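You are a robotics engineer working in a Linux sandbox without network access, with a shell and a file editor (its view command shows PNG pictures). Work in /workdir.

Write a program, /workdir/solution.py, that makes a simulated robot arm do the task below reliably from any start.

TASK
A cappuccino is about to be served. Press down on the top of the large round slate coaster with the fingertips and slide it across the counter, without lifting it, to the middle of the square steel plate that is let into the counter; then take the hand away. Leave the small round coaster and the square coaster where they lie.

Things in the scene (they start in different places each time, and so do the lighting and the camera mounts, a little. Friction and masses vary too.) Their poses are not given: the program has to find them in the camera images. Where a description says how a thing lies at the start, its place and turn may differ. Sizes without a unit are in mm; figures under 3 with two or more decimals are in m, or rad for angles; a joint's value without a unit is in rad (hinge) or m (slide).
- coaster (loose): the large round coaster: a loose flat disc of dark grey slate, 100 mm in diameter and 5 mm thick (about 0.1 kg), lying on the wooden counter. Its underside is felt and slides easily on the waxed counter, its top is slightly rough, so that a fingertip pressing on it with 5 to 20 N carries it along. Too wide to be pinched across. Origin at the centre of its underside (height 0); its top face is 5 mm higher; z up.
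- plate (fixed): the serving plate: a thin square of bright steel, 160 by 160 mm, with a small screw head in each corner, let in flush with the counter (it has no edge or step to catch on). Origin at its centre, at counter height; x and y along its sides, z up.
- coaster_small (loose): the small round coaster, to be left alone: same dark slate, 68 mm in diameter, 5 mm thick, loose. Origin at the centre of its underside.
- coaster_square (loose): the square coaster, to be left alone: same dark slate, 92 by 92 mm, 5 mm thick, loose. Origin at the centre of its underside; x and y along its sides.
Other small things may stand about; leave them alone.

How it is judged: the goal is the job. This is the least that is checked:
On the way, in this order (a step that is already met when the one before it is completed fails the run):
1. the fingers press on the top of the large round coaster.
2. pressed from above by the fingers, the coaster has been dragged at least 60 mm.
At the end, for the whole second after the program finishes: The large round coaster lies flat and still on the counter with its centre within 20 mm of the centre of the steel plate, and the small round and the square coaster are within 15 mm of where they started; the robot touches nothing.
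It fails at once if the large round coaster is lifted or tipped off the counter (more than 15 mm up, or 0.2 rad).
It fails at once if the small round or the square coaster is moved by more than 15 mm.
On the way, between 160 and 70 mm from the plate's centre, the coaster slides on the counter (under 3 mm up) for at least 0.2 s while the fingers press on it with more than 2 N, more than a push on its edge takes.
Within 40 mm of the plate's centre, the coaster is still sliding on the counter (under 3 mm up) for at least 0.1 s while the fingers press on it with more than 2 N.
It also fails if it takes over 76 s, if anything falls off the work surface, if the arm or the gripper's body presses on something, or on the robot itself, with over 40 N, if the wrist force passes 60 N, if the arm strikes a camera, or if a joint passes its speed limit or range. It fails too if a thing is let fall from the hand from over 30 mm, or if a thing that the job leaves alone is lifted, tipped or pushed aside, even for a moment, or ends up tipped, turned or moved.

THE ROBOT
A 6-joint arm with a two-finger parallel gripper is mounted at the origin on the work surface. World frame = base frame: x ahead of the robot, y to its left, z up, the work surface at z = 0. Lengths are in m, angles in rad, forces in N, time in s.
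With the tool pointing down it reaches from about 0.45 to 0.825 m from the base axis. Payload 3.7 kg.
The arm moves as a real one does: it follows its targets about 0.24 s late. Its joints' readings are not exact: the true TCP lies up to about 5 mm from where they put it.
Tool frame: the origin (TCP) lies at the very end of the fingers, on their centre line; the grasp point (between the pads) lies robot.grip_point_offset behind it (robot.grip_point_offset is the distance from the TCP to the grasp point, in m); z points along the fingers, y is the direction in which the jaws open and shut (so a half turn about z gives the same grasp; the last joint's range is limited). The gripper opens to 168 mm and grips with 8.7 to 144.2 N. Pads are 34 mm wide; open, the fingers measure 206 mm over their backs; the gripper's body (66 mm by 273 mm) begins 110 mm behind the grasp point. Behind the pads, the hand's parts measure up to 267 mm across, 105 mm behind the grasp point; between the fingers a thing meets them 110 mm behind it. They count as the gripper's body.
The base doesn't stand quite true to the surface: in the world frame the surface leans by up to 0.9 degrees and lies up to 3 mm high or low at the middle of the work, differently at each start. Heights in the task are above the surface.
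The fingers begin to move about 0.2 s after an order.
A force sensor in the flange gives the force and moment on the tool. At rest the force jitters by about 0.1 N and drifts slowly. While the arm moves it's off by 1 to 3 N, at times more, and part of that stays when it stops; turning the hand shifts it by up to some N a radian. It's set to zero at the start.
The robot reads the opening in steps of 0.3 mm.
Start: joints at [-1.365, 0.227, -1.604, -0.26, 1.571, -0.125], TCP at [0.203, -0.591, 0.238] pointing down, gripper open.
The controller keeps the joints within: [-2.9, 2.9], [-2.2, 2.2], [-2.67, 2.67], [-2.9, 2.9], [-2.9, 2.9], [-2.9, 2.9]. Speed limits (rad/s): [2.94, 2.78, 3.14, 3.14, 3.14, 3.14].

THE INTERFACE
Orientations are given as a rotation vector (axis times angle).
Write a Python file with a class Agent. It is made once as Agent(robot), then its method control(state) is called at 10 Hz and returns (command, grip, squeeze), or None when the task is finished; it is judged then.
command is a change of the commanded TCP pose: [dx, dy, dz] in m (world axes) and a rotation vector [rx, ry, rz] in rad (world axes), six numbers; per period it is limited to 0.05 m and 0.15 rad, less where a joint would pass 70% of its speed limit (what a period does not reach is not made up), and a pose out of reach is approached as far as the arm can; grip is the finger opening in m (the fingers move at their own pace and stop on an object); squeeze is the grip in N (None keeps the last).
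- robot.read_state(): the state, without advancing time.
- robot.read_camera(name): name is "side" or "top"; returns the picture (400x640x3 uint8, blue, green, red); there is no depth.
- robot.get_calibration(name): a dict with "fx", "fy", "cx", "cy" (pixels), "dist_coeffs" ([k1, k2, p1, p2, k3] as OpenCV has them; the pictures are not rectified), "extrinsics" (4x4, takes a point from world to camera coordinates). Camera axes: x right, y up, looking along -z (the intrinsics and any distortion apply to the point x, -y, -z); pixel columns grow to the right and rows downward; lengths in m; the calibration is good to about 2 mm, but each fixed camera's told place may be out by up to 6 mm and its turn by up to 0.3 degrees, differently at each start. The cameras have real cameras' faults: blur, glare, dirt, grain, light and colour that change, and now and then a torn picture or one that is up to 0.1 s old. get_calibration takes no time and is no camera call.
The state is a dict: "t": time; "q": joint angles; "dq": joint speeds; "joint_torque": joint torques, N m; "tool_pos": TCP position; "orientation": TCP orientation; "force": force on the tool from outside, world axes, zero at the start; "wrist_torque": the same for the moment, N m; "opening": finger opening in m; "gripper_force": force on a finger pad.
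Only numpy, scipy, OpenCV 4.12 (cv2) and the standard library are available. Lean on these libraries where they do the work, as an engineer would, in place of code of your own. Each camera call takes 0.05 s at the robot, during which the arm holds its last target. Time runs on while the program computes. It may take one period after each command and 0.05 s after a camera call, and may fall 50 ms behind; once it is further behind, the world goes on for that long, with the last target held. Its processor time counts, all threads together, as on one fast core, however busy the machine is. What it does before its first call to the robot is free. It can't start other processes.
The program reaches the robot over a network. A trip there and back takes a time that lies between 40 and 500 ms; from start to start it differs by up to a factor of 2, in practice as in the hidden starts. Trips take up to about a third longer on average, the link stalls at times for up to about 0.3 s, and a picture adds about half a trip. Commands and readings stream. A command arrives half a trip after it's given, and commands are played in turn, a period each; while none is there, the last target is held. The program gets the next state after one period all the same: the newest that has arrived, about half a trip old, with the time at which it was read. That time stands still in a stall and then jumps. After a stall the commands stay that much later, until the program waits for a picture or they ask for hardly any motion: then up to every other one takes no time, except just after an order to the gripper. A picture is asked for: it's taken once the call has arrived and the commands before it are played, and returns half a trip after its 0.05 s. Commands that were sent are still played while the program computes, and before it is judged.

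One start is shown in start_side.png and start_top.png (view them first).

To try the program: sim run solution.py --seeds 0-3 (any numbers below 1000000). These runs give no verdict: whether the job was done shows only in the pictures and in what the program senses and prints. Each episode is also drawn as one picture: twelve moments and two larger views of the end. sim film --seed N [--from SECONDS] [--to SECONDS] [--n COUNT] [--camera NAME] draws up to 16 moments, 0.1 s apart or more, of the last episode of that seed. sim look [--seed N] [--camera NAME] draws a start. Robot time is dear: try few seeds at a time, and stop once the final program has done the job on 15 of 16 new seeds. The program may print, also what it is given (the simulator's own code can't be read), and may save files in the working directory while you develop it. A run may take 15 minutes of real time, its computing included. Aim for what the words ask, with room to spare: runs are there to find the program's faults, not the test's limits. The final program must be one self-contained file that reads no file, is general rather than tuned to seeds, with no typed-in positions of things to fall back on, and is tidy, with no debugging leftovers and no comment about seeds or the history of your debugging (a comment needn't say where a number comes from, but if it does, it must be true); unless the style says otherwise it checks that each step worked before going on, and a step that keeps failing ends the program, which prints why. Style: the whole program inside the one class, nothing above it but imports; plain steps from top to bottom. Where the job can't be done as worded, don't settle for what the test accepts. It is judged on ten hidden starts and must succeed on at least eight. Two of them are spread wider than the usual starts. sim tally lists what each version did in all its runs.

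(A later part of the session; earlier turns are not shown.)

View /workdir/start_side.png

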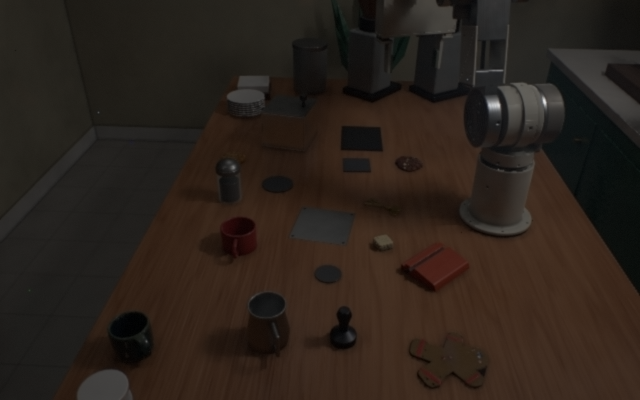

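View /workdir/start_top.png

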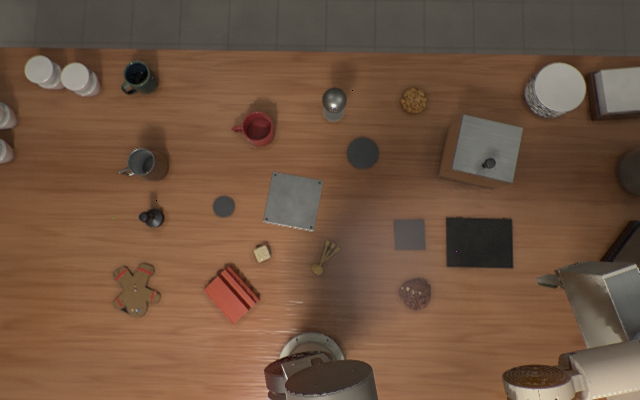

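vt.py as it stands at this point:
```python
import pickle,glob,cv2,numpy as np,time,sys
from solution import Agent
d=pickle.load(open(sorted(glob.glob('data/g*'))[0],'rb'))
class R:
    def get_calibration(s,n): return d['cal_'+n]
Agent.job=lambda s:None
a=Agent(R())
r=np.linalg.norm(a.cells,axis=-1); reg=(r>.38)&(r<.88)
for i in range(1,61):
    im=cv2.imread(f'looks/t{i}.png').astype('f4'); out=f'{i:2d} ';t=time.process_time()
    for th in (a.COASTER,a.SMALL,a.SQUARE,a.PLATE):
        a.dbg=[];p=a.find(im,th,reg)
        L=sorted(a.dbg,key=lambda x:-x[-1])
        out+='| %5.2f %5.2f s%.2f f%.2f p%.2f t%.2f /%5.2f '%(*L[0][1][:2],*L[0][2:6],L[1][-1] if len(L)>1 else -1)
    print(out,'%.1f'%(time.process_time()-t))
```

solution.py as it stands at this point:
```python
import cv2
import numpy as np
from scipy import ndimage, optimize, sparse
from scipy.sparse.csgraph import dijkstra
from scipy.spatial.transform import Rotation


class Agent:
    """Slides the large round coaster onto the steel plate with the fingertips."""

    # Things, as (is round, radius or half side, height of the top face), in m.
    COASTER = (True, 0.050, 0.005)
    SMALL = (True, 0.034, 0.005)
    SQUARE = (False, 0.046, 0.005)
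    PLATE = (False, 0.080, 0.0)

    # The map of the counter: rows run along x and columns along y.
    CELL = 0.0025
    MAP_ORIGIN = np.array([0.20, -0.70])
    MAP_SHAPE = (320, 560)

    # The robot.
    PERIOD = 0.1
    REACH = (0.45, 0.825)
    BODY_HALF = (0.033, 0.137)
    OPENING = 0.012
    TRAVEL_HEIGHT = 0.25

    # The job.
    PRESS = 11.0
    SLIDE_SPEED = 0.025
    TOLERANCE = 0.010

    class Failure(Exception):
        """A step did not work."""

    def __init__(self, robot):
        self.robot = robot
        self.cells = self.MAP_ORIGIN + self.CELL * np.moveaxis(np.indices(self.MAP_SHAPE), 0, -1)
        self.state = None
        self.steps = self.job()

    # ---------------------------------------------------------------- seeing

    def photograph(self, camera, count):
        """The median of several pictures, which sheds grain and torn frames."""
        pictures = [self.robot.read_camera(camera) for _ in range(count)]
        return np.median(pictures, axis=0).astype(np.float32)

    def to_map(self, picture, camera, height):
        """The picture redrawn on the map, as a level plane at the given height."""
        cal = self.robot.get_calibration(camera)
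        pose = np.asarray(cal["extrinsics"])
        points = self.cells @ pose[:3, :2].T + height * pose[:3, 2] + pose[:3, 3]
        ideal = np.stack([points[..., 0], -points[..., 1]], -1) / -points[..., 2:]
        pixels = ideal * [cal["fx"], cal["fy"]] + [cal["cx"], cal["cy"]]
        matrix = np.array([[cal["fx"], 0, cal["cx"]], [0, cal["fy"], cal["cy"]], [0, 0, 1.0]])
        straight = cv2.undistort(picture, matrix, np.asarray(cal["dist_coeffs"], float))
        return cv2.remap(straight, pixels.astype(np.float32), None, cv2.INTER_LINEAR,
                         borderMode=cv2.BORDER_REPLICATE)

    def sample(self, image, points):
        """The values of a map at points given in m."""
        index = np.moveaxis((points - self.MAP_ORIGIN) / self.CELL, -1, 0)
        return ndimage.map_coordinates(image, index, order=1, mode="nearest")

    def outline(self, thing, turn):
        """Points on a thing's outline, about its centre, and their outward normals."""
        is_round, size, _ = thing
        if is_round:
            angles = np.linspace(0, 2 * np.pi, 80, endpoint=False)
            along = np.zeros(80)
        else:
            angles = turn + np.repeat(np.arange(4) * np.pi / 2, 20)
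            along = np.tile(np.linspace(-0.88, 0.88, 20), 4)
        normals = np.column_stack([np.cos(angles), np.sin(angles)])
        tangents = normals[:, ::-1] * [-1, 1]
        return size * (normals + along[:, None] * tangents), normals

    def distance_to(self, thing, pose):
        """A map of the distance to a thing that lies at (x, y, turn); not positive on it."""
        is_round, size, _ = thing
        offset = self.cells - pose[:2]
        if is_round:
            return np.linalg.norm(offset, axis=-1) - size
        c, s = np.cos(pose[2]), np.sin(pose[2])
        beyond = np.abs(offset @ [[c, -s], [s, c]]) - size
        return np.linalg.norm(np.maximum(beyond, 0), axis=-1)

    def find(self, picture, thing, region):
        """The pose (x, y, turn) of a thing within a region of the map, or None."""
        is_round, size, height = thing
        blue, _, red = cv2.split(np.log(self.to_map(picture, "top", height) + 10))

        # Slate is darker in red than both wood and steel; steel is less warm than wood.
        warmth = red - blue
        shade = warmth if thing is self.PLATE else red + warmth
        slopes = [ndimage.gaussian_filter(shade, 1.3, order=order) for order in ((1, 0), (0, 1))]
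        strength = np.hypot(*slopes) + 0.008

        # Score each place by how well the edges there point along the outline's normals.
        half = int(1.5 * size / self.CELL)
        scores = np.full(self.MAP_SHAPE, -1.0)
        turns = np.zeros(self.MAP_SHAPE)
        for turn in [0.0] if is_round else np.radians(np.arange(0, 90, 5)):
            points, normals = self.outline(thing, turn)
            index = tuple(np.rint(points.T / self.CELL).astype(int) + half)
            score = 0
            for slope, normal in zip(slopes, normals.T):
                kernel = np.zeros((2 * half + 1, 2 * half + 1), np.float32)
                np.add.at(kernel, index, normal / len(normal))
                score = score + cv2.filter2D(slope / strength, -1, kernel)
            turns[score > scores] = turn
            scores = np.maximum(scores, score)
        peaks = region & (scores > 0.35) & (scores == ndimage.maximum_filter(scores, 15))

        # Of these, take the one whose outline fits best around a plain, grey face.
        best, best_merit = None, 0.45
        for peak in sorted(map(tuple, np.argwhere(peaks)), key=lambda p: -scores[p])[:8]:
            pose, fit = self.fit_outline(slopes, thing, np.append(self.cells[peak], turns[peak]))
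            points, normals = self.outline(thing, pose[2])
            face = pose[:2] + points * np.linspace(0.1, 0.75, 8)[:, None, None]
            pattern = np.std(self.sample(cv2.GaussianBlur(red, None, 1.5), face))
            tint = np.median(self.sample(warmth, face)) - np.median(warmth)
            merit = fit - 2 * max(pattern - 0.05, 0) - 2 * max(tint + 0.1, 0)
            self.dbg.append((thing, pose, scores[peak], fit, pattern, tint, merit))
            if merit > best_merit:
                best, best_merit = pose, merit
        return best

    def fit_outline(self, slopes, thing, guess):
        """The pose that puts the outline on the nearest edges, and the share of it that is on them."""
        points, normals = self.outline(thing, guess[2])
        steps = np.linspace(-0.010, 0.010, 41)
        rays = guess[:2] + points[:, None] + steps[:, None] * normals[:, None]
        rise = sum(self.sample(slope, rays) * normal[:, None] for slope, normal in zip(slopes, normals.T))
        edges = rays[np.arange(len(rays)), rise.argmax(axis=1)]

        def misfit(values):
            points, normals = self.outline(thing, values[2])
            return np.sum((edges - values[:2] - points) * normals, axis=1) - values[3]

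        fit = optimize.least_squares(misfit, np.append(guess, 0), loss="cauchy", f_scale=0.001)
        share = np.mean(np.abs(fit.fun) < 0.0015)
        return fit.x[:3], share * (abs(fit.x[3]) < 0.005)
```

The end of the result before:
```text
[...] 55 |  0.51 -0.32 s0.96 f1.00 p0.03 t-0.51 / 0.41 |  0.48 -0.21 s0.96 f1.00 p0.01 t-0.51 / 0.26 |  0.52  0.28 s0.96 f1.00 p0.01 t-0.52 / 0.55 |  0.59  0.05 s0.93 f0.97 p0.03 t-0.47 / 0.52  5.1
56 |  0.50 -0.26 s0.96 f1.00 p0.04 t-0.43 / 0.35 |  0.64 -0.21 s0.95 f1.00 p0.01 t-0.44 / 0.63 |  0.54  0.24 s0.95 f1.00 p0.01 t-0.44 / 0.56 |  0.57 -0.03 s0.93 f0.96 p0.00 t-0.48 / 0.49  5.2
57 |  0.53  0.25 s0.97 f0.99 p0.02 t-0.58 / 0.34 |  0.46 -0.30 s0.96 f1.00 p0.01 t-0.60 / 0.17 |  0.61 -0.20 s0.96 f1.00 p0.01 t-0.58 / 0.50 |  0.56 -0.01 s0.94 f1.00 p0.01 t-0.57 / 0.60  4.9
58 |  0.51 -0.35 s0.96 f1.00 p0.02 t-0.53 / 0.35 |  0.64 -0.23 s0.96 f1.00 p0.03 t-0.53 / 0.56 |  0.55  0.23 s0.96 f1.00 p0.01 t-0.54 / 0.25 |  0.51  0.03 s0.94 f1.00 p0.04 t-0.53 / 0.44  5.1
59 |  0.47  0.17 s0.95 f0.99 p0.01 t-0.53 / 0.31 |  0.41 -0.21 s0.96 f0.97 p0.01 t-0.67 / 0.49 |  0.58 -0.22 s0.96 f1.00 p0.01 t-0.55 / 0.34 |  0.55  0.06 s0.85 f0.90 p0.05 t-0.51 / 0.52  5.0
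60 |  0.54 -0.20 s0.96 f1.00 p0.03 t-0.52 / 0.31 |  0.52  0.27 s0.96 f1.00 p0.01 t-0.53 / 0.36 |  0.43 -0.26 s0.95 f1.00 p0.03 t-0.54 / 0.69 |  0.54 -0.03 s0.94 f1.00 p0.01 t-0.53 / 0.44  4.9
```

```bash
cd /workdir; cat > vt2.py <<'E'
import cProfile,pstats
src=open('vt.py').read().split('for i in range')[0]
exec(src)
cv2.setNumThreads(1)
def f():
  for i in (3,12,13,15,24,32,44,49,20,41):
    im=cv2.imread(f'looks/t{i}.png').astype('f4')
    for th in (a.COASTER,a.SMALL,a.SQUARE,a.PLATE):
        a.dbg=[];p=a.find(im,th,reg)
        L=sorted(a.dbg,key=lambda x:-x[-1])
        if th in (a.SMALL,a.PLATE): print(i,th[1],' '.join('| %5.2f %5.2f s%.2f f%.2f p%.2f t%.2f '%(*l[1][:2],*l[2:6]) for l in L[:3]))
t=time.process_time();cProfile.run('f()','p.out');print(time.process_time()-t);pstats.Stats('p.out').sort_stats('tottime').print_stats(8)
E
python3 vt2.py
```

```text
3 0.034 |  0.51 -0.31 s0.96 f1.00 p0.01 t-0.51  |  0.69  0.43 s0.90 f1.00 p0.07 t-0.38  |  0.88 -0.07 s0.84 f0.65 p0.21 t-0.47 
3 0.08 |  0.52 -0.04 s0.93 f0.82 p0.04 t-0.48  |  0.67 -0.58 s0.47 f0.75 p0.14 t-0.47  |  0.47 -0.04 s0.43 f0.56 p0.05 t-0.47 
12 0.034 |  0.63 -0.20 s0.96 f1.00 p0.02 t-0.59  |  0.57  0.49 s0.79 f0.75 p0.12 t-0.61  |  0.33 -0.55 s0.64 f0.46 p0.02 t-0.55 
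12 0.08 |  0.52  0.06 s0.94 f0.97 p0.01 t-0.58  |  0.64 -0.52 s0.47 f0.89 p0.07 t-0.63  |  0.64 -0.54 s0.47 f0.78 p0.07 t-0.63 
13 0.034 |  0.44 -0.23 s0.96 f0.94 p0.01 t-0.40  |  0.64  0.51 s0.91 f0.97 p0.12 t-0.47  |  0.62  0.42 s0.67 f0.39 p0.03 t-0.45 
13 0.08 |  0.58  0.04 s0.90 f0.97 p0.06 t-0.37  |  0.38 -0.52 s0.58 f0.50 p0.05 t-0.44  |  0.40 -0.52 s0.61 f0.49 p0.05 t-0.43 
15 0.034 |  0.56  0.21 s0.96 f1.00 p0.01 t-0.52  |  0.63  0.45 s0.85 f0.69 p0.12 t-0.55  |  0.63 -0.39 s0.66 f0.35 p0.07 t-0.31 
15 0.08 |  0.57  0.03 s0.93 f1.00 p0.01 t-0.52  |  0.67 -0.58 s0.45 f0.72 p0.04 t-0.56  |  0.64 -0.55 s0.45 f0.64 p0.09 t-0.56 
24 0.034 |  0.43 -0.27 s0.97 f1.00 p0.02 t-0.60  |  0.63  0.51 s0.94 f0.97 p0.11 t-0.59  |  0.84 -0.01 s0.70 f0.59 p0.17 t-0.42 
24 0.08 |  0.52 -0.02 s0.94 f0.99 p0.06 t-0.56  |  0.37 -0.50 s0.64 f0.54 p0.03 t-0.53  |  0.48 -0.01 s0.47 f0.50 p0.06 t-0.56 
32 0.034 |  0.67 -0.18 s0.96 f1.00 p0.01 t-0.43  |  0.64  0.55 s0.90 f0.99 p0.07 t-0.52  |  0.40  0.46 s0.86 f0.61 p0.03 t-0.52 
32 0.08 |  0.53  0.02 s0.88 f0.96 p0.05 t-0.37  |  0.40 -0.52 s0.68 f0.59 p0.03 t-0.54  |  0.63 -0.57 s0.53 f0.56 p0.07 t-0.39 
44 0.034 |  0.48 -0.23 s0.96 f1.00 p0.01 t-0.50  |  0.58  0.51 s0.91 f0.99 p0.08 t-0.50  |  0.69  0.17 s0.69 f0.41 p0.08 t-0.22 
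44 0.08 |  0.50 -0.01 s0.92 f1.00 p0.03 t-0.44  |  0.65 -0.53 s0.51 f0.69 p0.12 t-0.44  |  0.38 -0.49 s0.65 f0.53 p0.02 t-0.54 
49 0.034 |  0.49  0.20 s0.97 f1.00 p0.02 t-0.56  |  0.61  0.48 s0.93 f0.97 p0.13 t-0.54  |  0.80 -0.03 s0.75 f0.50 p0.14 t-0.37 
49 0.08 |  0.52  0.01 s0.94 f1.00 p0.05 t-0.52  |  0.39 -0.50 s0.67 f0.55 p0.04 t-0.52  |  0.37 -0.54 s0.64 f0.50 p0.04 t-0.51 
20 0.034 |  0.64 -0.24 s0.96 f0.99 p0.02 t-0.53  |  0.44 -0.20 s0.67 f0.42 p0.03 t-0.54  |  0.34  0.17 s0.76 f0.51 p0.15 t-0.22 
20 0.08 |  0.53  0.02 s0.94 f0.95 p0.13 t-0.53  |  0.22 -0.40 s0.41 f0.69 p0.01 t-0.22  |  0.60  0.02 s0.40 f0.53 p0.05 t-0.50 
41 0.034 |  0.51  0.27 s0.95 f1.00 p0.02 t-0.48  |  0.80  0.01 s0.66 f0.51 p0.03 t-0.35  |  0.43  0.50 s0.89 f0.71 p0.19 t-0.44 
41 0.08 |  0.60  0.04 s0.77 f0.95 p0.03 t-0.30  |  0.39 -0.48 s0.71 f0.68 p0.06 t-0.45  |  0.61  0.50 s0.46 f0.33 p0.13 t-0.23 
52.916029673999994
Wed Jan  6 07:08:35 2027    p.out

         3875147 function calls (3870390 primitive calls) in 52.936 seconds

   Ordered by: internal time
   List reduced from 276 to 8 due to restriction <8>

   ncalls  tottime  percall  cumtime  percall filename:lineno(function)
      760   40.139    0.053   40.139    0.053 {filter2D}
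    27024    1.023    0.000    2.660    0.000 /workdir/solution.py:67(outline)
       40    0.933    0.023   52.821    1.321 /workdir/solution.py:90(find)
       40    0.563    0.014    0.934    0.023 /workdir/solution.py:50(to_map)
   109300    0.509    0.000    0.509    0.000 {method 'reduce' of 'numpy.ufunc' objects}
      638    0.464    0.001    0.464    0.001 {method 'partition' of 'numpy.ndarray' objects}
```

```bash
cd /workdir; python3 - <<'E'
s=open('solution.py').read()
s=s.replace('''from scipy import ndimage, optimize, sparse
from scipy.sparse.csgraph import dijkstra
''','''from scipy import ndimage, optimize, signal
''')
a=s.index('        strength = np.hypot'); b=s.index('            turns[score > scores]')
s=s[:a]+'''        edges = (slopes[0] + 1j * slopes[1]) / (np.hypot(*slopes) + 0.008)

        # Score each place by how well the edges there point along the outline's normals.
        half = int(1.5 * size / self.CELL)
        scores = np.full(self.MAP_SHAPE, -1.0)
        turns = np.zeros(self.MAP_SHAPE)
        for turn in [0.0] if is_round else np.radians(np.arange(0, 90, 5)):
            points, normals = self.outline(thing, turn)
            index = tuple(np.rint(points.T / self.CELL).astype(int) + half)
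            kernel = np.zeros((2 * half + 1, 2 * half + 1), np.complex64)
            np.add.at(kernel, index, normals @ [1, 1j] / len(normals))
            score = signal.correlate(edges, kernel, "same", "fft").real
'''+s[b:]
s=s.replace("merit = fit - 2 * max(pattern - 0.05, 0) - 2 * max(tint + 0.1, 0)","merit = scores[peak] * fit - pattern - 2 * max(tint + 0.1, 0)")
s=s.replace("[:8]","[:4]").replace("None, 0.45","None, 0.4")
s+='''
    def clutter(self, pictures, known):
        """Two maps: where things other than the known ones stand, and where such things are tall."""
        masks = {}
        for camera, picture in pictures.items():
            blue, green, red = cv2.split(np.log(cv2.GaussianBlur(picture, None, 1.2) + 10))
            tint = np.dstack([red - green, green - blue])
            wood = np.median(self.to_map(tint, camera, 0)[self.within_reach], axis=0)
            mask = (np.linalg.norm(tint - wood, axis=-1) > 0.17).astype(np.uint8)
            for thing, pose in known:
                rim = pose[:2] + self.outline((thing[0], thing[1] + 0.014, 0), pose[2])[0]
                cv2.fillPoly(mask, [np.rint(self.project(rim, camera, 0)).astype(np.int32)], 0)
            masks[camera] = mask

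        # A place at some height is taken only if neither camera sees wood through it.
        layers = []
        for height in (0.005, 0.05, 0.10, 0.13):
            top, side = (self.to_map(masks[camera], camera, height) for camera in ("top", "side"))
            layers.append(ndimage.binary_opening(top & ndimage.maximum_filter(side, 9), np.ones((3, 3))))
        return np.any(layers, axis=0), np.any(layers[2:], axis=0)

    # -------------------------------------------------------------- planning

    def plan_path(self, start, goal, to_coasters, clutter):
        """A short, smooth path for the coaster that keeps clear of other things."""
        along = (goal - start) / 3
        across = along[::-1] * [-1, 1] / np.linalg.norm(along)
        shifts = np.linspace(-0.24, 0.24, 17)
        shapes = np.array([(start, start + k * along + a * across, goal - along + b * across, goal)
                           for k in (-1, 0, 1, 2) for a in shifts for b in shifts])
        t = np.linspace(0, 1, 80)[:, None]
        paths = np.hstack([(1 - t) ** 3, 3 * t * (1 - t) ** 2, 3 * t * t * (1 - t), t ** 3]) @ shapes

        gap = to_coasters - self.COASTER[1]
        other_gap = self.CELL * ndimage.distance_transform_edt(~clutter) - self.COASTER[1]
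        toll = (1 + 100 * np.exp(-gap / 0.006) + 10 * np.exp(-np.maximum(other_gap, -0.01) / 0.008)
                + 10 * ~self.within_reach)
        lengths = np.linalg.norm(np.diff(paths, axis=1), axis=-1)
        path = paths[np.argmin(np.sum(lengths * self.sample(toll, paths[:, 1:]), axis=1))]
        if self.sample(gap, path[4:]).min() < 0:
            raise self.Failure("there is no way to the plate past the other coasters")
        return path

    def plan_yaw(self, path, tall):
        """The turn of the hand that keeps its wide body furthest from tall things along the path."""
        room = self.CELL * ndimage.distance_transform_edt(~tall)
        grid = np.meshgrid(np.linspace(-1, 1, 3), np.linspace(-1, 1, 11))
        body = np.stack(grid, -1).reshape(-1, 2) * self.BODY_HALF
        yaws = np.radians(np.arange(-90, 90, 7.5))
        risks = []
        for yaw in yaws:
            c, s = np.cos(yaw), np.sin(yaw)
            gaps = self.sample(room, path[:, None] + body @ [[c, s], [-s, c]])
            risks.append(np.exp(-gaps / 0.012).sum())
        return yaws[np.argmin(risks)]
'''
a=s.index('    def to_map'); b=s.index('    def sample')
s=s[:a]+'''    def project(self, points, camera, height):
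        """Where points (x, y) at a height fall in a camera's undistorted picture."""
        cal = self.robot.get_calibration(camera)
        pose = np.asarray(cal["extrinsics"])
        seen = points @ pose[:3, :2].T + height * pose[:3, 2] + pose[:3, 3]
        return seen[..., :2] / -seen[..., 2:] * [cal["fx"], -cal["fy"]] + [cal["cx"], cal["cy"]]

    def to_map(self, picture, camera, height):
        """The picture redrawn on the map, as a level plane at the given height."""
        pixels = self.project(self.cells, camera, height).astype(np.float32)
        return cv2.remap(picture, pixels, None, cv2.INTER_LINEAR, borderMode=cv2.BORDER_REPLICATE)

'''+s[b:]
s=s.replace('''        """The median of several pictures, which sheds grain and torn frames."""
''','''        """The undistorted median of several pictures, which sheds grain and torn frames."""
        cal = self.robot.get_calibration(camera)
        matrix = np.array([[cal["fx"], 0, cal["cx"]], [0, cal["fy"], cal["cy"]], [0, 0, 1.0]])
''').replace('''        return np.median(pictures, axis=0).astype(np.float32)
''','''        picture = np.median(pictures, axis=0).astype(np.float32)
        return cv2.undistort(picture, matrix, np.asarray(cal["dist_coeffs"], float))
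''')
s=s.replace('''        self.state = None
''','''        radius = np.linalg.norm(self.cells, axis=-1)
        self.within_reach = (radius > self.REACH[0]) & (radius < self.REACH[1])
        self.near_reach = (radius > self.REACH[0] - 0.1) & (radius < self.REACH[1] + 0.05)
        self.state = None
''').replace('''        self.robot = robot
''','''        cv2.setNumThreads(1)
        self.robot = robot
''')
open('solution.py','w').write(s)
E
cat > probe.py <<'E'
exec(open('/workdir/solution.py').read())
import pickle,time
Base=Agent
class Agent(Base):
    dbg=[]
    def control(s,st):
        s.state=st
        c=next(s.steps,None)
        if c is None: pickle.dump(s.log,open('/workdir/data/probe.pkl','wb')); return None
        s.log.append((st,s.tg.copy())); return c,0.012,40
    def go(s,d,rot=np.zeros(3)):
        s.tg=s.tg+d
        yield np.r_[d,rot]
    def job(s):
        s.log=[];s.tg=np.array(s.state['tool_pos'])
        pic=s.photograph('top',1)
        c=s.find(pic,s.COASTER,s.near_reach);p=s.find(pic,s.PLATE,s.near_reach);print(c,p)
        R=(Rotation.from_euler('z',-np.pi/2)*Rotation.from_euler('x',np.pi)*Rotation.from_rotvec(s.state['orientation']).inv()).as_rotvec()
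        a=s.tg.copy();P=lambda v:np.array([np.hypot(*v[:2]),np.arctan2(v[1],v[0])])
        A,B=P(a),P(c);u0=0
        for t in np.linspace(0,1,30):
            u=t*t*(3-2*t);r,th=A+(B-A)*u
            yield from s.go(np.array([r*np.cos(th),r*np.sin(th),a[2]])-s.tg,R*(u-u0));u0=u
        for t in np.linspace(0,1,20):
            yield from s.go(np.array([0,0,a[2]+(0.022-a[2])*t*t*(3-2*t)-s.tg[2]]))
        for i in range(15): yield from s.go(np.zeros(3))
        f0=s.state['force'][2]
        while s.state['force'][2]-f0<2 and s.tg[2]>-.015: yield from s.go(np.array([0,0,-.0002]))
        for i in range(20): yield from s.go(np.zeros(3))
        for k in range(6):
            if s.state['force'][2]-f0>12: break
            yield from s.go(np.array([0,0,-.0004]))
            for i in range(12): yield from s.go(np.zeros(3))
        d=p[:2]-c[:2];n=int(np.linalg.norm(d)/.002)
        for i in range(n):
            yield from s.go(np.r_[d/n,np.clip((s.state['force'][2]-f0-11)*3e-6,-1e-4,1e-4)])
        for i in range(15): yield from s.go(np.zeros(3))
        for i in range(15): yield from s.go(np.array([0,0,.001*i]))
        for i in range(10): yield from s.go(np.zeros(3))
E
sim run probe.py --seeds 0; python3 -c "
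import pickle,numpy as np
np.set_printoptions(precision=1,suppress=True,linewidth=200)
L=pickle.load(open('data/probe.pkl','rb'))
for i,(s,t) in enumerate(L):
    if i%3==0: print(i,'%.2f'%s['t'],t*1e3,(s['tool_pos']-t)*1e3,'%.2f'%(s['tool_pos'][2]*1e3),s['force'],'%.1f'%(s['opening']*1e3))
"
```

```text
seed 0: ran (39.3 s, 0.26 s of it while the program computed)
  peaks (forces smoothed over 0.04 s; joint_speed as a share of its limit): {'wrist_N': 20.94, 'joint_speed': 0.2}
  printed:
    [ 4.15750321e-01 -3.05065306e-01  6.22954858e-05] [ 0.55232965 -0.00159296  1.2775376 ]
seed 0 drawn, picture: /workdir/pics/film_2_0.png
1 run
0 0.00 [ 202.9 -590.6  237.6] [0. 0. 0.] 237.59 [0. 0. 0.] 168.1
3 0.93 [ 212.5 -583.8  237.6] [-9.6 -6.8 -0. ] 237.59 [-0.   0.1 -0.3] 168.1
6 1.23 [ 237.4 -564.6  237.6] [-34.5 -26.1  -0. ] 237.58 [-0.3 -0.3 -0.3] 161.7
9 1.53 [ 271.5 -534.6  237.6] [-60.6 -50.7   0.5] 238.12 [-1.5 -0.2 -0.3] 116.4
12 1.83 [ 308.6 -495.9  237.6] [-74.8 -72.2   0.9] 238.50 [-0.6 -0.2 -0.4] 69.6
15 2.13 [ 343.3 -451.6  237.6] [-76.9 -88.4   1. ] 238.59 [-0.2 -0.1 -0.2] 22.8
18 2.43 [ 372.2 -406.   237.6] [-69.2 -97.    1.1] 238.68 [ 0.3 -0.2 -0.5] 12.2
21 2.73 [ 393.6 -363.8  237.6] [-55.3 -95.8   1.2] 238.76 [ 1.1 -0.1 -1.3] 11.9
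24 3.03 [ 407.3 -330.   237.6] [-39.2 -84.1   1.2] 238.82 [ 1.7 -0.7  0.5] 11.9
27 3.33 [ 414.4 -309.4  237.6] [-23.5 -61.9   1.3] 238.93 [ 1.5 -0.6 -0.6] 11.9
30 3.63 [ 415.8 -305.1  237.6] [ -9.6 -31.3   1.7] 239.30 [ 1.1 -0.7 -1.2] 11.9
33 3.93 [ 415.8 -305.1  223.2] [-2.3 -8.7 15.5] 238.71 [ 0.7  0.2 -0.8] 11.9
36 4.23 [ 415.8 -305.1  186.7] [-0.4 -1.4 51.3] 238.01 [ 1.8 -0.8 -0. ] 11.9
39 4.53 [ 415.8 -305.1  138.3] [ 0.2 -0.9 88.5] 226.79 [ 1.6 -0.1  0.4] 11.9
42 4.83 [ 415.8 -305.1   88.2] [  0.3  -0.9 105.3] 193.52 [ 1.6 -0.6  0.2] 11.9
45 5.13 [ 415.8 -305.1   46.6] [  0.5  -1.  100.7] 147.38 [ 0.6 -0.9 -0.6] 11.9
48 5.43 [ 415.8 -305.1   23.7] [ 0.3 -0.8 73.8] 97.51 [ 1.5 -0.9 -0.4] 11.9
51 5.73 [ 415.8 -305.1   22. ] [-0.3 -0.3 32.1] 54.10 [ 2.  -0.9  1. ] 11.9
54 6.03 [ 415.8 -305.1   22. ] [-0.8  0.2  5.7] 27.72 [ 1.5 -0.  -0.8] 11.9
57 6.33 [ 415.8 -305.1   22. ] [ 0.4 -0.8  2.2] 24.17 [ 1.7 -0.4 -0.1] 11.9
60 6.63 [ 415.8 -305.1   22. ] [ 0.2 -0.6  1.2] 23.24 [ 1.3 -0.1  0.1] 11.9
63 6.93 [ 415.8 -305.1   22. ] [ 0.1 -0.5  1. ] 22.97 [ 1.4 -0.   0.2] 11.9
66 7.23 [ 415.8 -305.1   21.6] [ 0.1 -0.5  1.3] 22.92 [1.4 0.  0. ] 11.9
69 7.53 [ 415.8 -305.1   21. ] [ 0.1 -0.5  1.9] 22.90 [ 1.3 -0.  -0.1] 11.9
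72 7.83 [ 415.8 -305.1   20.4] [ 0.1 -0.5  2.2] 22.58 [1.4 0.  0.1] 11.9
75 8.13 [ 415.8 -305.1   19.8] [ 0.1 -0.5  2.2] 21.99 [ 1.9 -0.1 -0.3] 11.9
78 8.43 [ 415.8 -305.1   19.2] [ 0.1 -0.5  2.2] 21.40 [ 1.3 -0.5  0.4] 11.9
81 8.73 [ 415.8 -305.1   18.6] [ 0.1 -0.5  2.2] 20.80 [ 1.8 -0.3  0.3] 11.9
84 9.03 [ 415.8 -305.1   18. ] [ 0.1 -0.5  2.2] 20.21 [ 1.4 -0.7  0.4] 11.9
87 9.33 [ 415.8 -305.1   17.4] [ 0.1 -0.5  2.2] 19.61 [ 1.4 -0.4  0.4] 11.9
90 9.63 [ 415.8 -305.1   16.8] [ 0.1 -0.5  2.2] 19.01 [ 1.5 -0.6  0.1] 11.9
93 9.93 [ 415.8 -305.1   16.2] [ 0.1 -0.5  2.2] 18.40 [ 1.2 -0.9  0.4] 11.9
96 10.23 [ 415.8 -305.1   15.6] [ 0.1 -0.5  2.2] 17.81 [ 1.4 -0.8  0.4] 11.9
99 10.53 [ 415.8 -305.1   15. ] [ 0.1 -0.5  2.2] 17.20 [ 1.6 -0.6  0.2] 11.9
102 10.83 [ 415.8 -305.1   14.4] [ 0.1 -0.5  2.2] 16.61 [ 1.4 -0.6  0.6] 11.9
105 11.13 [ 415.8 -305.1   13.8] [ 0.1 -0.5  2.2] 16.01 [ 1.5 -0.9  0. ] 11.9
108 11.43 [ 415.8 -305.1   13.2] [ 0.1 -0.5  2.2] 15.41 [ 1.2 -0.2 -0.2] 11.9
111 11.73 [ 415.8 -305.1   12.6] [ 0.1 -0.5  2.2] 14.80 [ 1.6 -0.5 -0.1] 11.9
114 12.03 [ 415.8 -305.1   12. ] [ 0.1 -0.5  2.2] 14.20 [ 1.8 -0.8 -0.3] 11.9
117 12.33 [ 415.8 -305.1   11.4] [ 0.1 -0.5  2.2] 13.61 [ 1.7 -0.1  0.2] 11.9
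120 12.63 [ 415.8 -305.1   10.8] [ 0.1 -0.5  2.2] 13.01 [ 1.5 -0.1  0.3] 11.9
123 12.93 [ 415.8 -305.1   10.2] [ 0.1 -0.5  2.2] 12.40 [ 1.6 -0.2  0.1] 11.9
126 13.23 [ 415.8 -305.1    9.6] [ 0.1 -0.5  2.2] 11.80 [ 1.8 -0.4  0.1] 11.9
129 13.53 [ 415.8 -305.1    9. ] [ 0.1 -0.5  2.2] 11.20 [ 1.2 -0.2  0.1] 11.9
132 13.83 [ 415.8 -305.1    8.4] [ 0.1 -0.5  2.2] 10.60 [ 1.2 -0.6  0.1] 11.9
135 14.13 [ 415.8 -305.1    7.8] [ 0.1 -0.5  2.2] 10.00 [ 1.3 -0.2  0.1] 11.9
138 14.43 [ 415.8 -305.1    7.2] [ 0.1 -0.5  2.2] 9.40 [ 1.3 -0.8 -0.2] 11.9
141 14.73 [ 415.8 -305.1    6.6] [ 0.1 -0.5  2.2] 8.80 [ 1.4 -0.5  0.1] 11.9
144 15.03 [ 415.8 -305.1    6.2] [ 0.2 -0.5  2.1] 8.34 [0.3 0.3 4.1] 11.9
147 15.33 [ 415.8 -305.1    6.2] [ 0.6 -0.9  2.1] 8.27 [-1.7  1.7 12.1] 11.9
150 15.63 [ 415.8 -305.1    6.2] [ 0.9 -1.1  2. ] 8.23 [-2.3  2.1 16.4] 11.9
153 15.93 [ 415.8 -305.1    6.2] [ 0.9 -1.1  2. ] 8.23 [-2.3  2.4 17.1] 11.9
156 16.23 [ 415.8 -305.1    6.2] [ 0.9 -1.1  2. ] 8.23 [-2.6  2.6 16.9] 11.9
159 16.53 [ 415.8 -305.1    6.2] [ 0.9 -1.1  2. ] 8.23 [-2.9  2.4 17.1] 11.9
162 16.83 [ 415.8 -305.1    6.2] [ 0.9 -1.1  2. ] 8.23 [-2.7  2.5 16.8] 11.9
165 17.13 [ 417.4 -301.4    6.2] [-0.7 -4.8  2. ] 8.23 [-2.6  2.4 17. ] 11.9
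168 17.43 [ 419.9 -295.9    6.3] [ -3.2 -10.3   1.9] 8.22 [-2.6  2.3 16.8] 11.9
171 17.73 [ 422.3 -290.4    6.3] [ -4.8 -14.4   2. ] 8.28 [-1.8 -4.  13.2] 11.9
174 18.03 [ 424.8 -285.     6.3] [ -4.7 -14.8   2. ] 8.32 [-0.1 -4.9 14.1] 11.9
177 18.33 [ 427.3 -279.5    6.4] [ -4.7 -14.8   2. ] 8.36 [-0.2 -5.7 13.6] 11.9
180 18.63 [ 429.7 -274.     6.4] [ -4.7 -14.8   2. ] 8.40 [-0.7 -4.7 13.1] 11.9
183 18.93 [ 432.2 -268.5    6.4] [ -4.6 -14.8   2. ] 8.43 [-0.1 -5.1 13.6] 11.9
186 19.23 [ 434.7 -263.     6.4] [ -4.6 -14.8   2. ] 8.47 [-0.9 -4.3 14.4] 11.9
189 19.53 [ 437.1 -257.5    6.5] [ -4.5 -14.8   2. ] 8.51 [-0.3 -4.8 14.4] 11.9
192 19.83 [ 439.6 -252.     6.5] [ -4.5 -14.8   2. ] 8.55 [-0.8 -5.1 14.1] 11.9
195 20.13 [ 442.1 -246.6    6.5] [ -4.5 -14.8   2.1] 8.59 [-0.7 -5.  14.7] 11.9
198 20.43 [ 444.5 -241.1    6.6] [ -4.4 -14.8   2.1] 8.63 [-0.1 -5.5 14.4] 11.9
201 20.73 [ 447.  -235.6    6.6] [ -4.4 -14.8   2.1] 8.68 [-0.8 -4.7 14.8] 11.9
204 21.03 [ 449.5 -230.1    6.6] [ -4.4 -14.8   2.1] 8.72 [-0.7 -5.1 14.7] 11.9
207 21.33 [ 452.  -224.6    6.7] [ -4.4 -14.8   2.1] 8.76 [-0.6 -5.  15.2] 11.9
210 21.63 [ 454.4 -219.1    6.7] [ -4.3 -14.9   2.1] 8.80 [-0.6 -5.4 14.4] 11.9
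213 21.93 [ 456.9 -213.7    6.7] [ -4.3 -14.9   2.1] 8.84 [-0.7 -5.3 16.1] 11.9
216 22.23 [ 459.4 -208.2    6.8] [ -4.3 -14.9   2.1] 8.89 [-1.4 -5.2 15.5] 11.9
219 22.53 [ 461.8 -202.7    6.8] [ -4.2 -14.9   2.1] 8.93 [-0.6 -5.3 15.3] 11.9
222 22.83 [ 464.3 -197.2    6.9] [ -4.2 -14.9   2.1] 8.98 [-0.5 -4.6 15.4] 11.9
225 23.13 [ 466.8 -191.7    6.9] [ -4.2 -14.8   2.1] 9.02 [-0.4 -5.4 15.1] 11.9
228 23.43 [ 469.2 -186.2    6.9] [ -4.2 -14.8   2.1] 9.06 [-0.8 -5.4 16.1] 11.9
231 23.73 [ 471.7 -180.8    7. ] [ -4.4 -14.9   2.1] 9.10 [-1.1 -6.7 17.7] 11.9
234 24.03 [ 474.2 -175.3    7.1] [ -4.6 -15.    2.1] 9.15 [-1.  -6.5 17.9] 11.9
237 24.33 [ 476.6 -169.8    7.1] [ -4.6 -14.8   2.1] 9.21 [-0.6 -6.4 16.4] 11.9
240 24.63 [ 479.1 -164.3    7.2] [ -4.7 -14.7   2.1] 9.26 [-0.7 -4.6 13.8] 11.9
243 24.93 [ 481.6 -158.8    7.2] [ -4.8 -14.6   2.2] 9.32 [-0.6 -4.1 12.2] 11.9
246 25.23 [ 484.  -153.3    7.2] [ -4.8 -14.6   2.2] 9.37 [-0.4 -5.2 12.5] 11.9
249 25.53 [ 486.5 -147.8    7.2] [ -4.7 -14.6   2.2] 9.42 [-0.9 -4.9 13.3] 11.9
252 25.83 [ 489.  -142.4    7.2] [ -4.7 -14.6   2.2] 9.45 [-0.4 -5.  13.6] 11.9
255 26.13 [ 491.4 -136.9    7.2] [ -4.6 -14.6   2.3] 9.50 [-0.5 -5.2 13.1] 11.9
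258 26.43 [ 493.9 -131.4    7.3] [ -4.6 -14.6   2.3] 9.54 [-0.9 -5.6 13.6] 11.9
261 26.73 [ 496.4 -125.9    7.3] [ -4.5 -14.6   2.3] 9.59 [-0.6 -5.5 13.6] 11.9
264 26.92 [ 498.8 -120.4    7.3] [ -5.5 -16.8   2.3] 9.62 [-0.8 -5.1 13.7] 11.9
267 27.33 [ 501.3 -114.9    7.3] [ -4.6 -14.9   2.3] 9.68 [-0.3 -4.8 13.7] 11.9
270 27.63 [ 503.8 -109.5    7.4] [ -5.5 -17.    2.3] 9.71 [-1.1 -4.8 14.3] 11.9
273 27.93 [ 506.3 -104.     7.4] [ -5.5 -17.2   2.3] 9.76 [-1.5 -5.5 14.7] 11.9
276 28.23 [508.7 -98.5   7.4] [ -5.5 -17.2   2.4] 9.81 [-1.  -5.5 14.4] 11.9
279 28.53 [511.2 -93.    7.5] [ -5.5 -17.2   2.4] 9.86 [-0.6 -5.7 15.2] 11.9
282 28.83 [513.7 -87.5   7.5] [ -5.4 -17.2   2.4] 9.90 [-1.1 -5.3 14.7] 11.9
285 29.13 [516.1 -82.    7.6] [ -5.4 -17.2   2.4] 9.96 [-0.7 -5.8 15.7] 11.9
288 29.43 [518.6 -76.5   7.6] [ -5.4 -17.2   2.4] 10.01 [-0.8 -5.7 15.7] 11.9
291 29.73 [521.1 -71.1   7.6] [ -5.3 -17.2   2.4] 10.05 [-0.7 -5.3 15.6] 11.9
294 30.03 [523.5 -65.6   7.7] [ -5.3 -17.2   2.4] 10.11 [-0.6 -6.  15.8] 11.9
297 30.15 [526.  -60.1   7.7] [ -6.8 -20.6   2.4] 10.12 [-1.  -5.7 16.2] 11.9
300 30.63 [528.5 -54.6   7.8] [ -5.2 -17.2   2.4] 10.21 [-1.2 -6.  15.9] 11.9
303 30.93 [530.9 -49.1   7.8] [ -5.2 -17.2   2.4] 10.26 [-1.2 -5.8 16.3] 11.9
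306 31.23 [533.4 -43.6   7.9] [ -5.2 -17.2   2.4] 10.31 [-0.3 -5.5 15.8] 11.9
309 31.53 [535.9 -38.2   7.9] [ -5.1 -17.2   2.4] 10.37 [-0.9 -5.6 16.6] 11.9
312 31.83 [538.3 -32.7   8. ] [ -5.1 -17.2   2.4] 10.42 [-0.5 -5.4 16.4] 11.9
315 32.13 [540.8 -27.2   8. ] [ -5.1 -17.2   2.4] 10.48 [-1.  -5.8 16.6] 11.9
318 32.43 [543.3 -21.7   8.1] [ -5.1 -17.2   2.5] 10.53 [-0.9 -6.  16. ] 11.9
321 32.73 [545.7 -16.2   8.1] [ -5.1 -17.1   2.5] 10.58 [-0.8 -5.6 16.9] 11.9
324 33.03 [548.2 -10.7   8.2] [ -5.  -17.1   2.4] 10.63 [-1.2 -5.8 16.7] 11.9
327 33.33 [550.7  -5.2   8.2] [ -5.  -17.1   2.5] 10.69 [-0.6 -5.6 16.6] 11.9
330 33.63 [552.3  -1.6   8.3] [ -4.2 -15.3   2.5] 10.74 [-0.8 -5.7 16.2] 11.9
333 33.93 [552.3  -1.6   8.3] [-1.7 -9.8  2.5] 10.80 [-1.2 -6.4 16.9] 11.9
336 34.23 [552.3  -1.6   8.3] [ 0.8 -4.4  2.6] 10.86 [-0.8 -6.  16.7] 11.9
339 34.53 [552.3  -1.6   8.3] [ 1.5 -2.6  2.6] 10.86 [-1.  -6.4 17.1] 11.9
342 34.83 [552.3  -1.6   8.3] [ 1.6 -2.5  2.6] 10.87 [-0.8 -6.1 17.6] 11.9
345 35.13 [552.3  -1.6   8.3] [ 1.6 -2.5  2.6] 10.87 [-0.7 -6.  17.3] 11.9
348 35.43 [552.3  -1.6  14.3] [ 1.6 -2.5 -3.4] 10.87 [-0.7 -6.1 17.5] 11.9
351 35.73 [552.3  -1.6  29.3] [  1.6  -2.5 -18.4] 10.87 [-0.3 -6.4 18.3] 11.9
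354 36.03 [552.3  -1.6  53.3] [ -0.6  -1.  -41.4] 11.87 [ 1.6 -0.7  0. ] 11.9
357 36.33 [552.3  -1.6  86.3] [ -0.4  -0.5 -61.3] 24.97 [ 1.2 -0.7 -0.5] 11.9
360 36.63 [552.3  -1.6 113.3] [  0.2  -0.5 -66.7] 46.59 [ 1.1 -0.2 -0.8] 11.9
363 36.93 [552.3  -1.6 113.3] [  0.4  -0.5 -36.5] 76.82 [ 1.5  0.8 -1.3] 11.9
366 37.23 [552.3  -1.6 113.3] [ 1.8 -0.7 -2.6] 110.64 [ 1.7 -0.7  1.5] 11.9
369 37.53 [552.3  -1.6 113.3] [-0.5 -0.4 -0.8] 112.44 [ 2.  -0.7 -0.3] 11.9
```

View /workdir/pics/film_2_0.png

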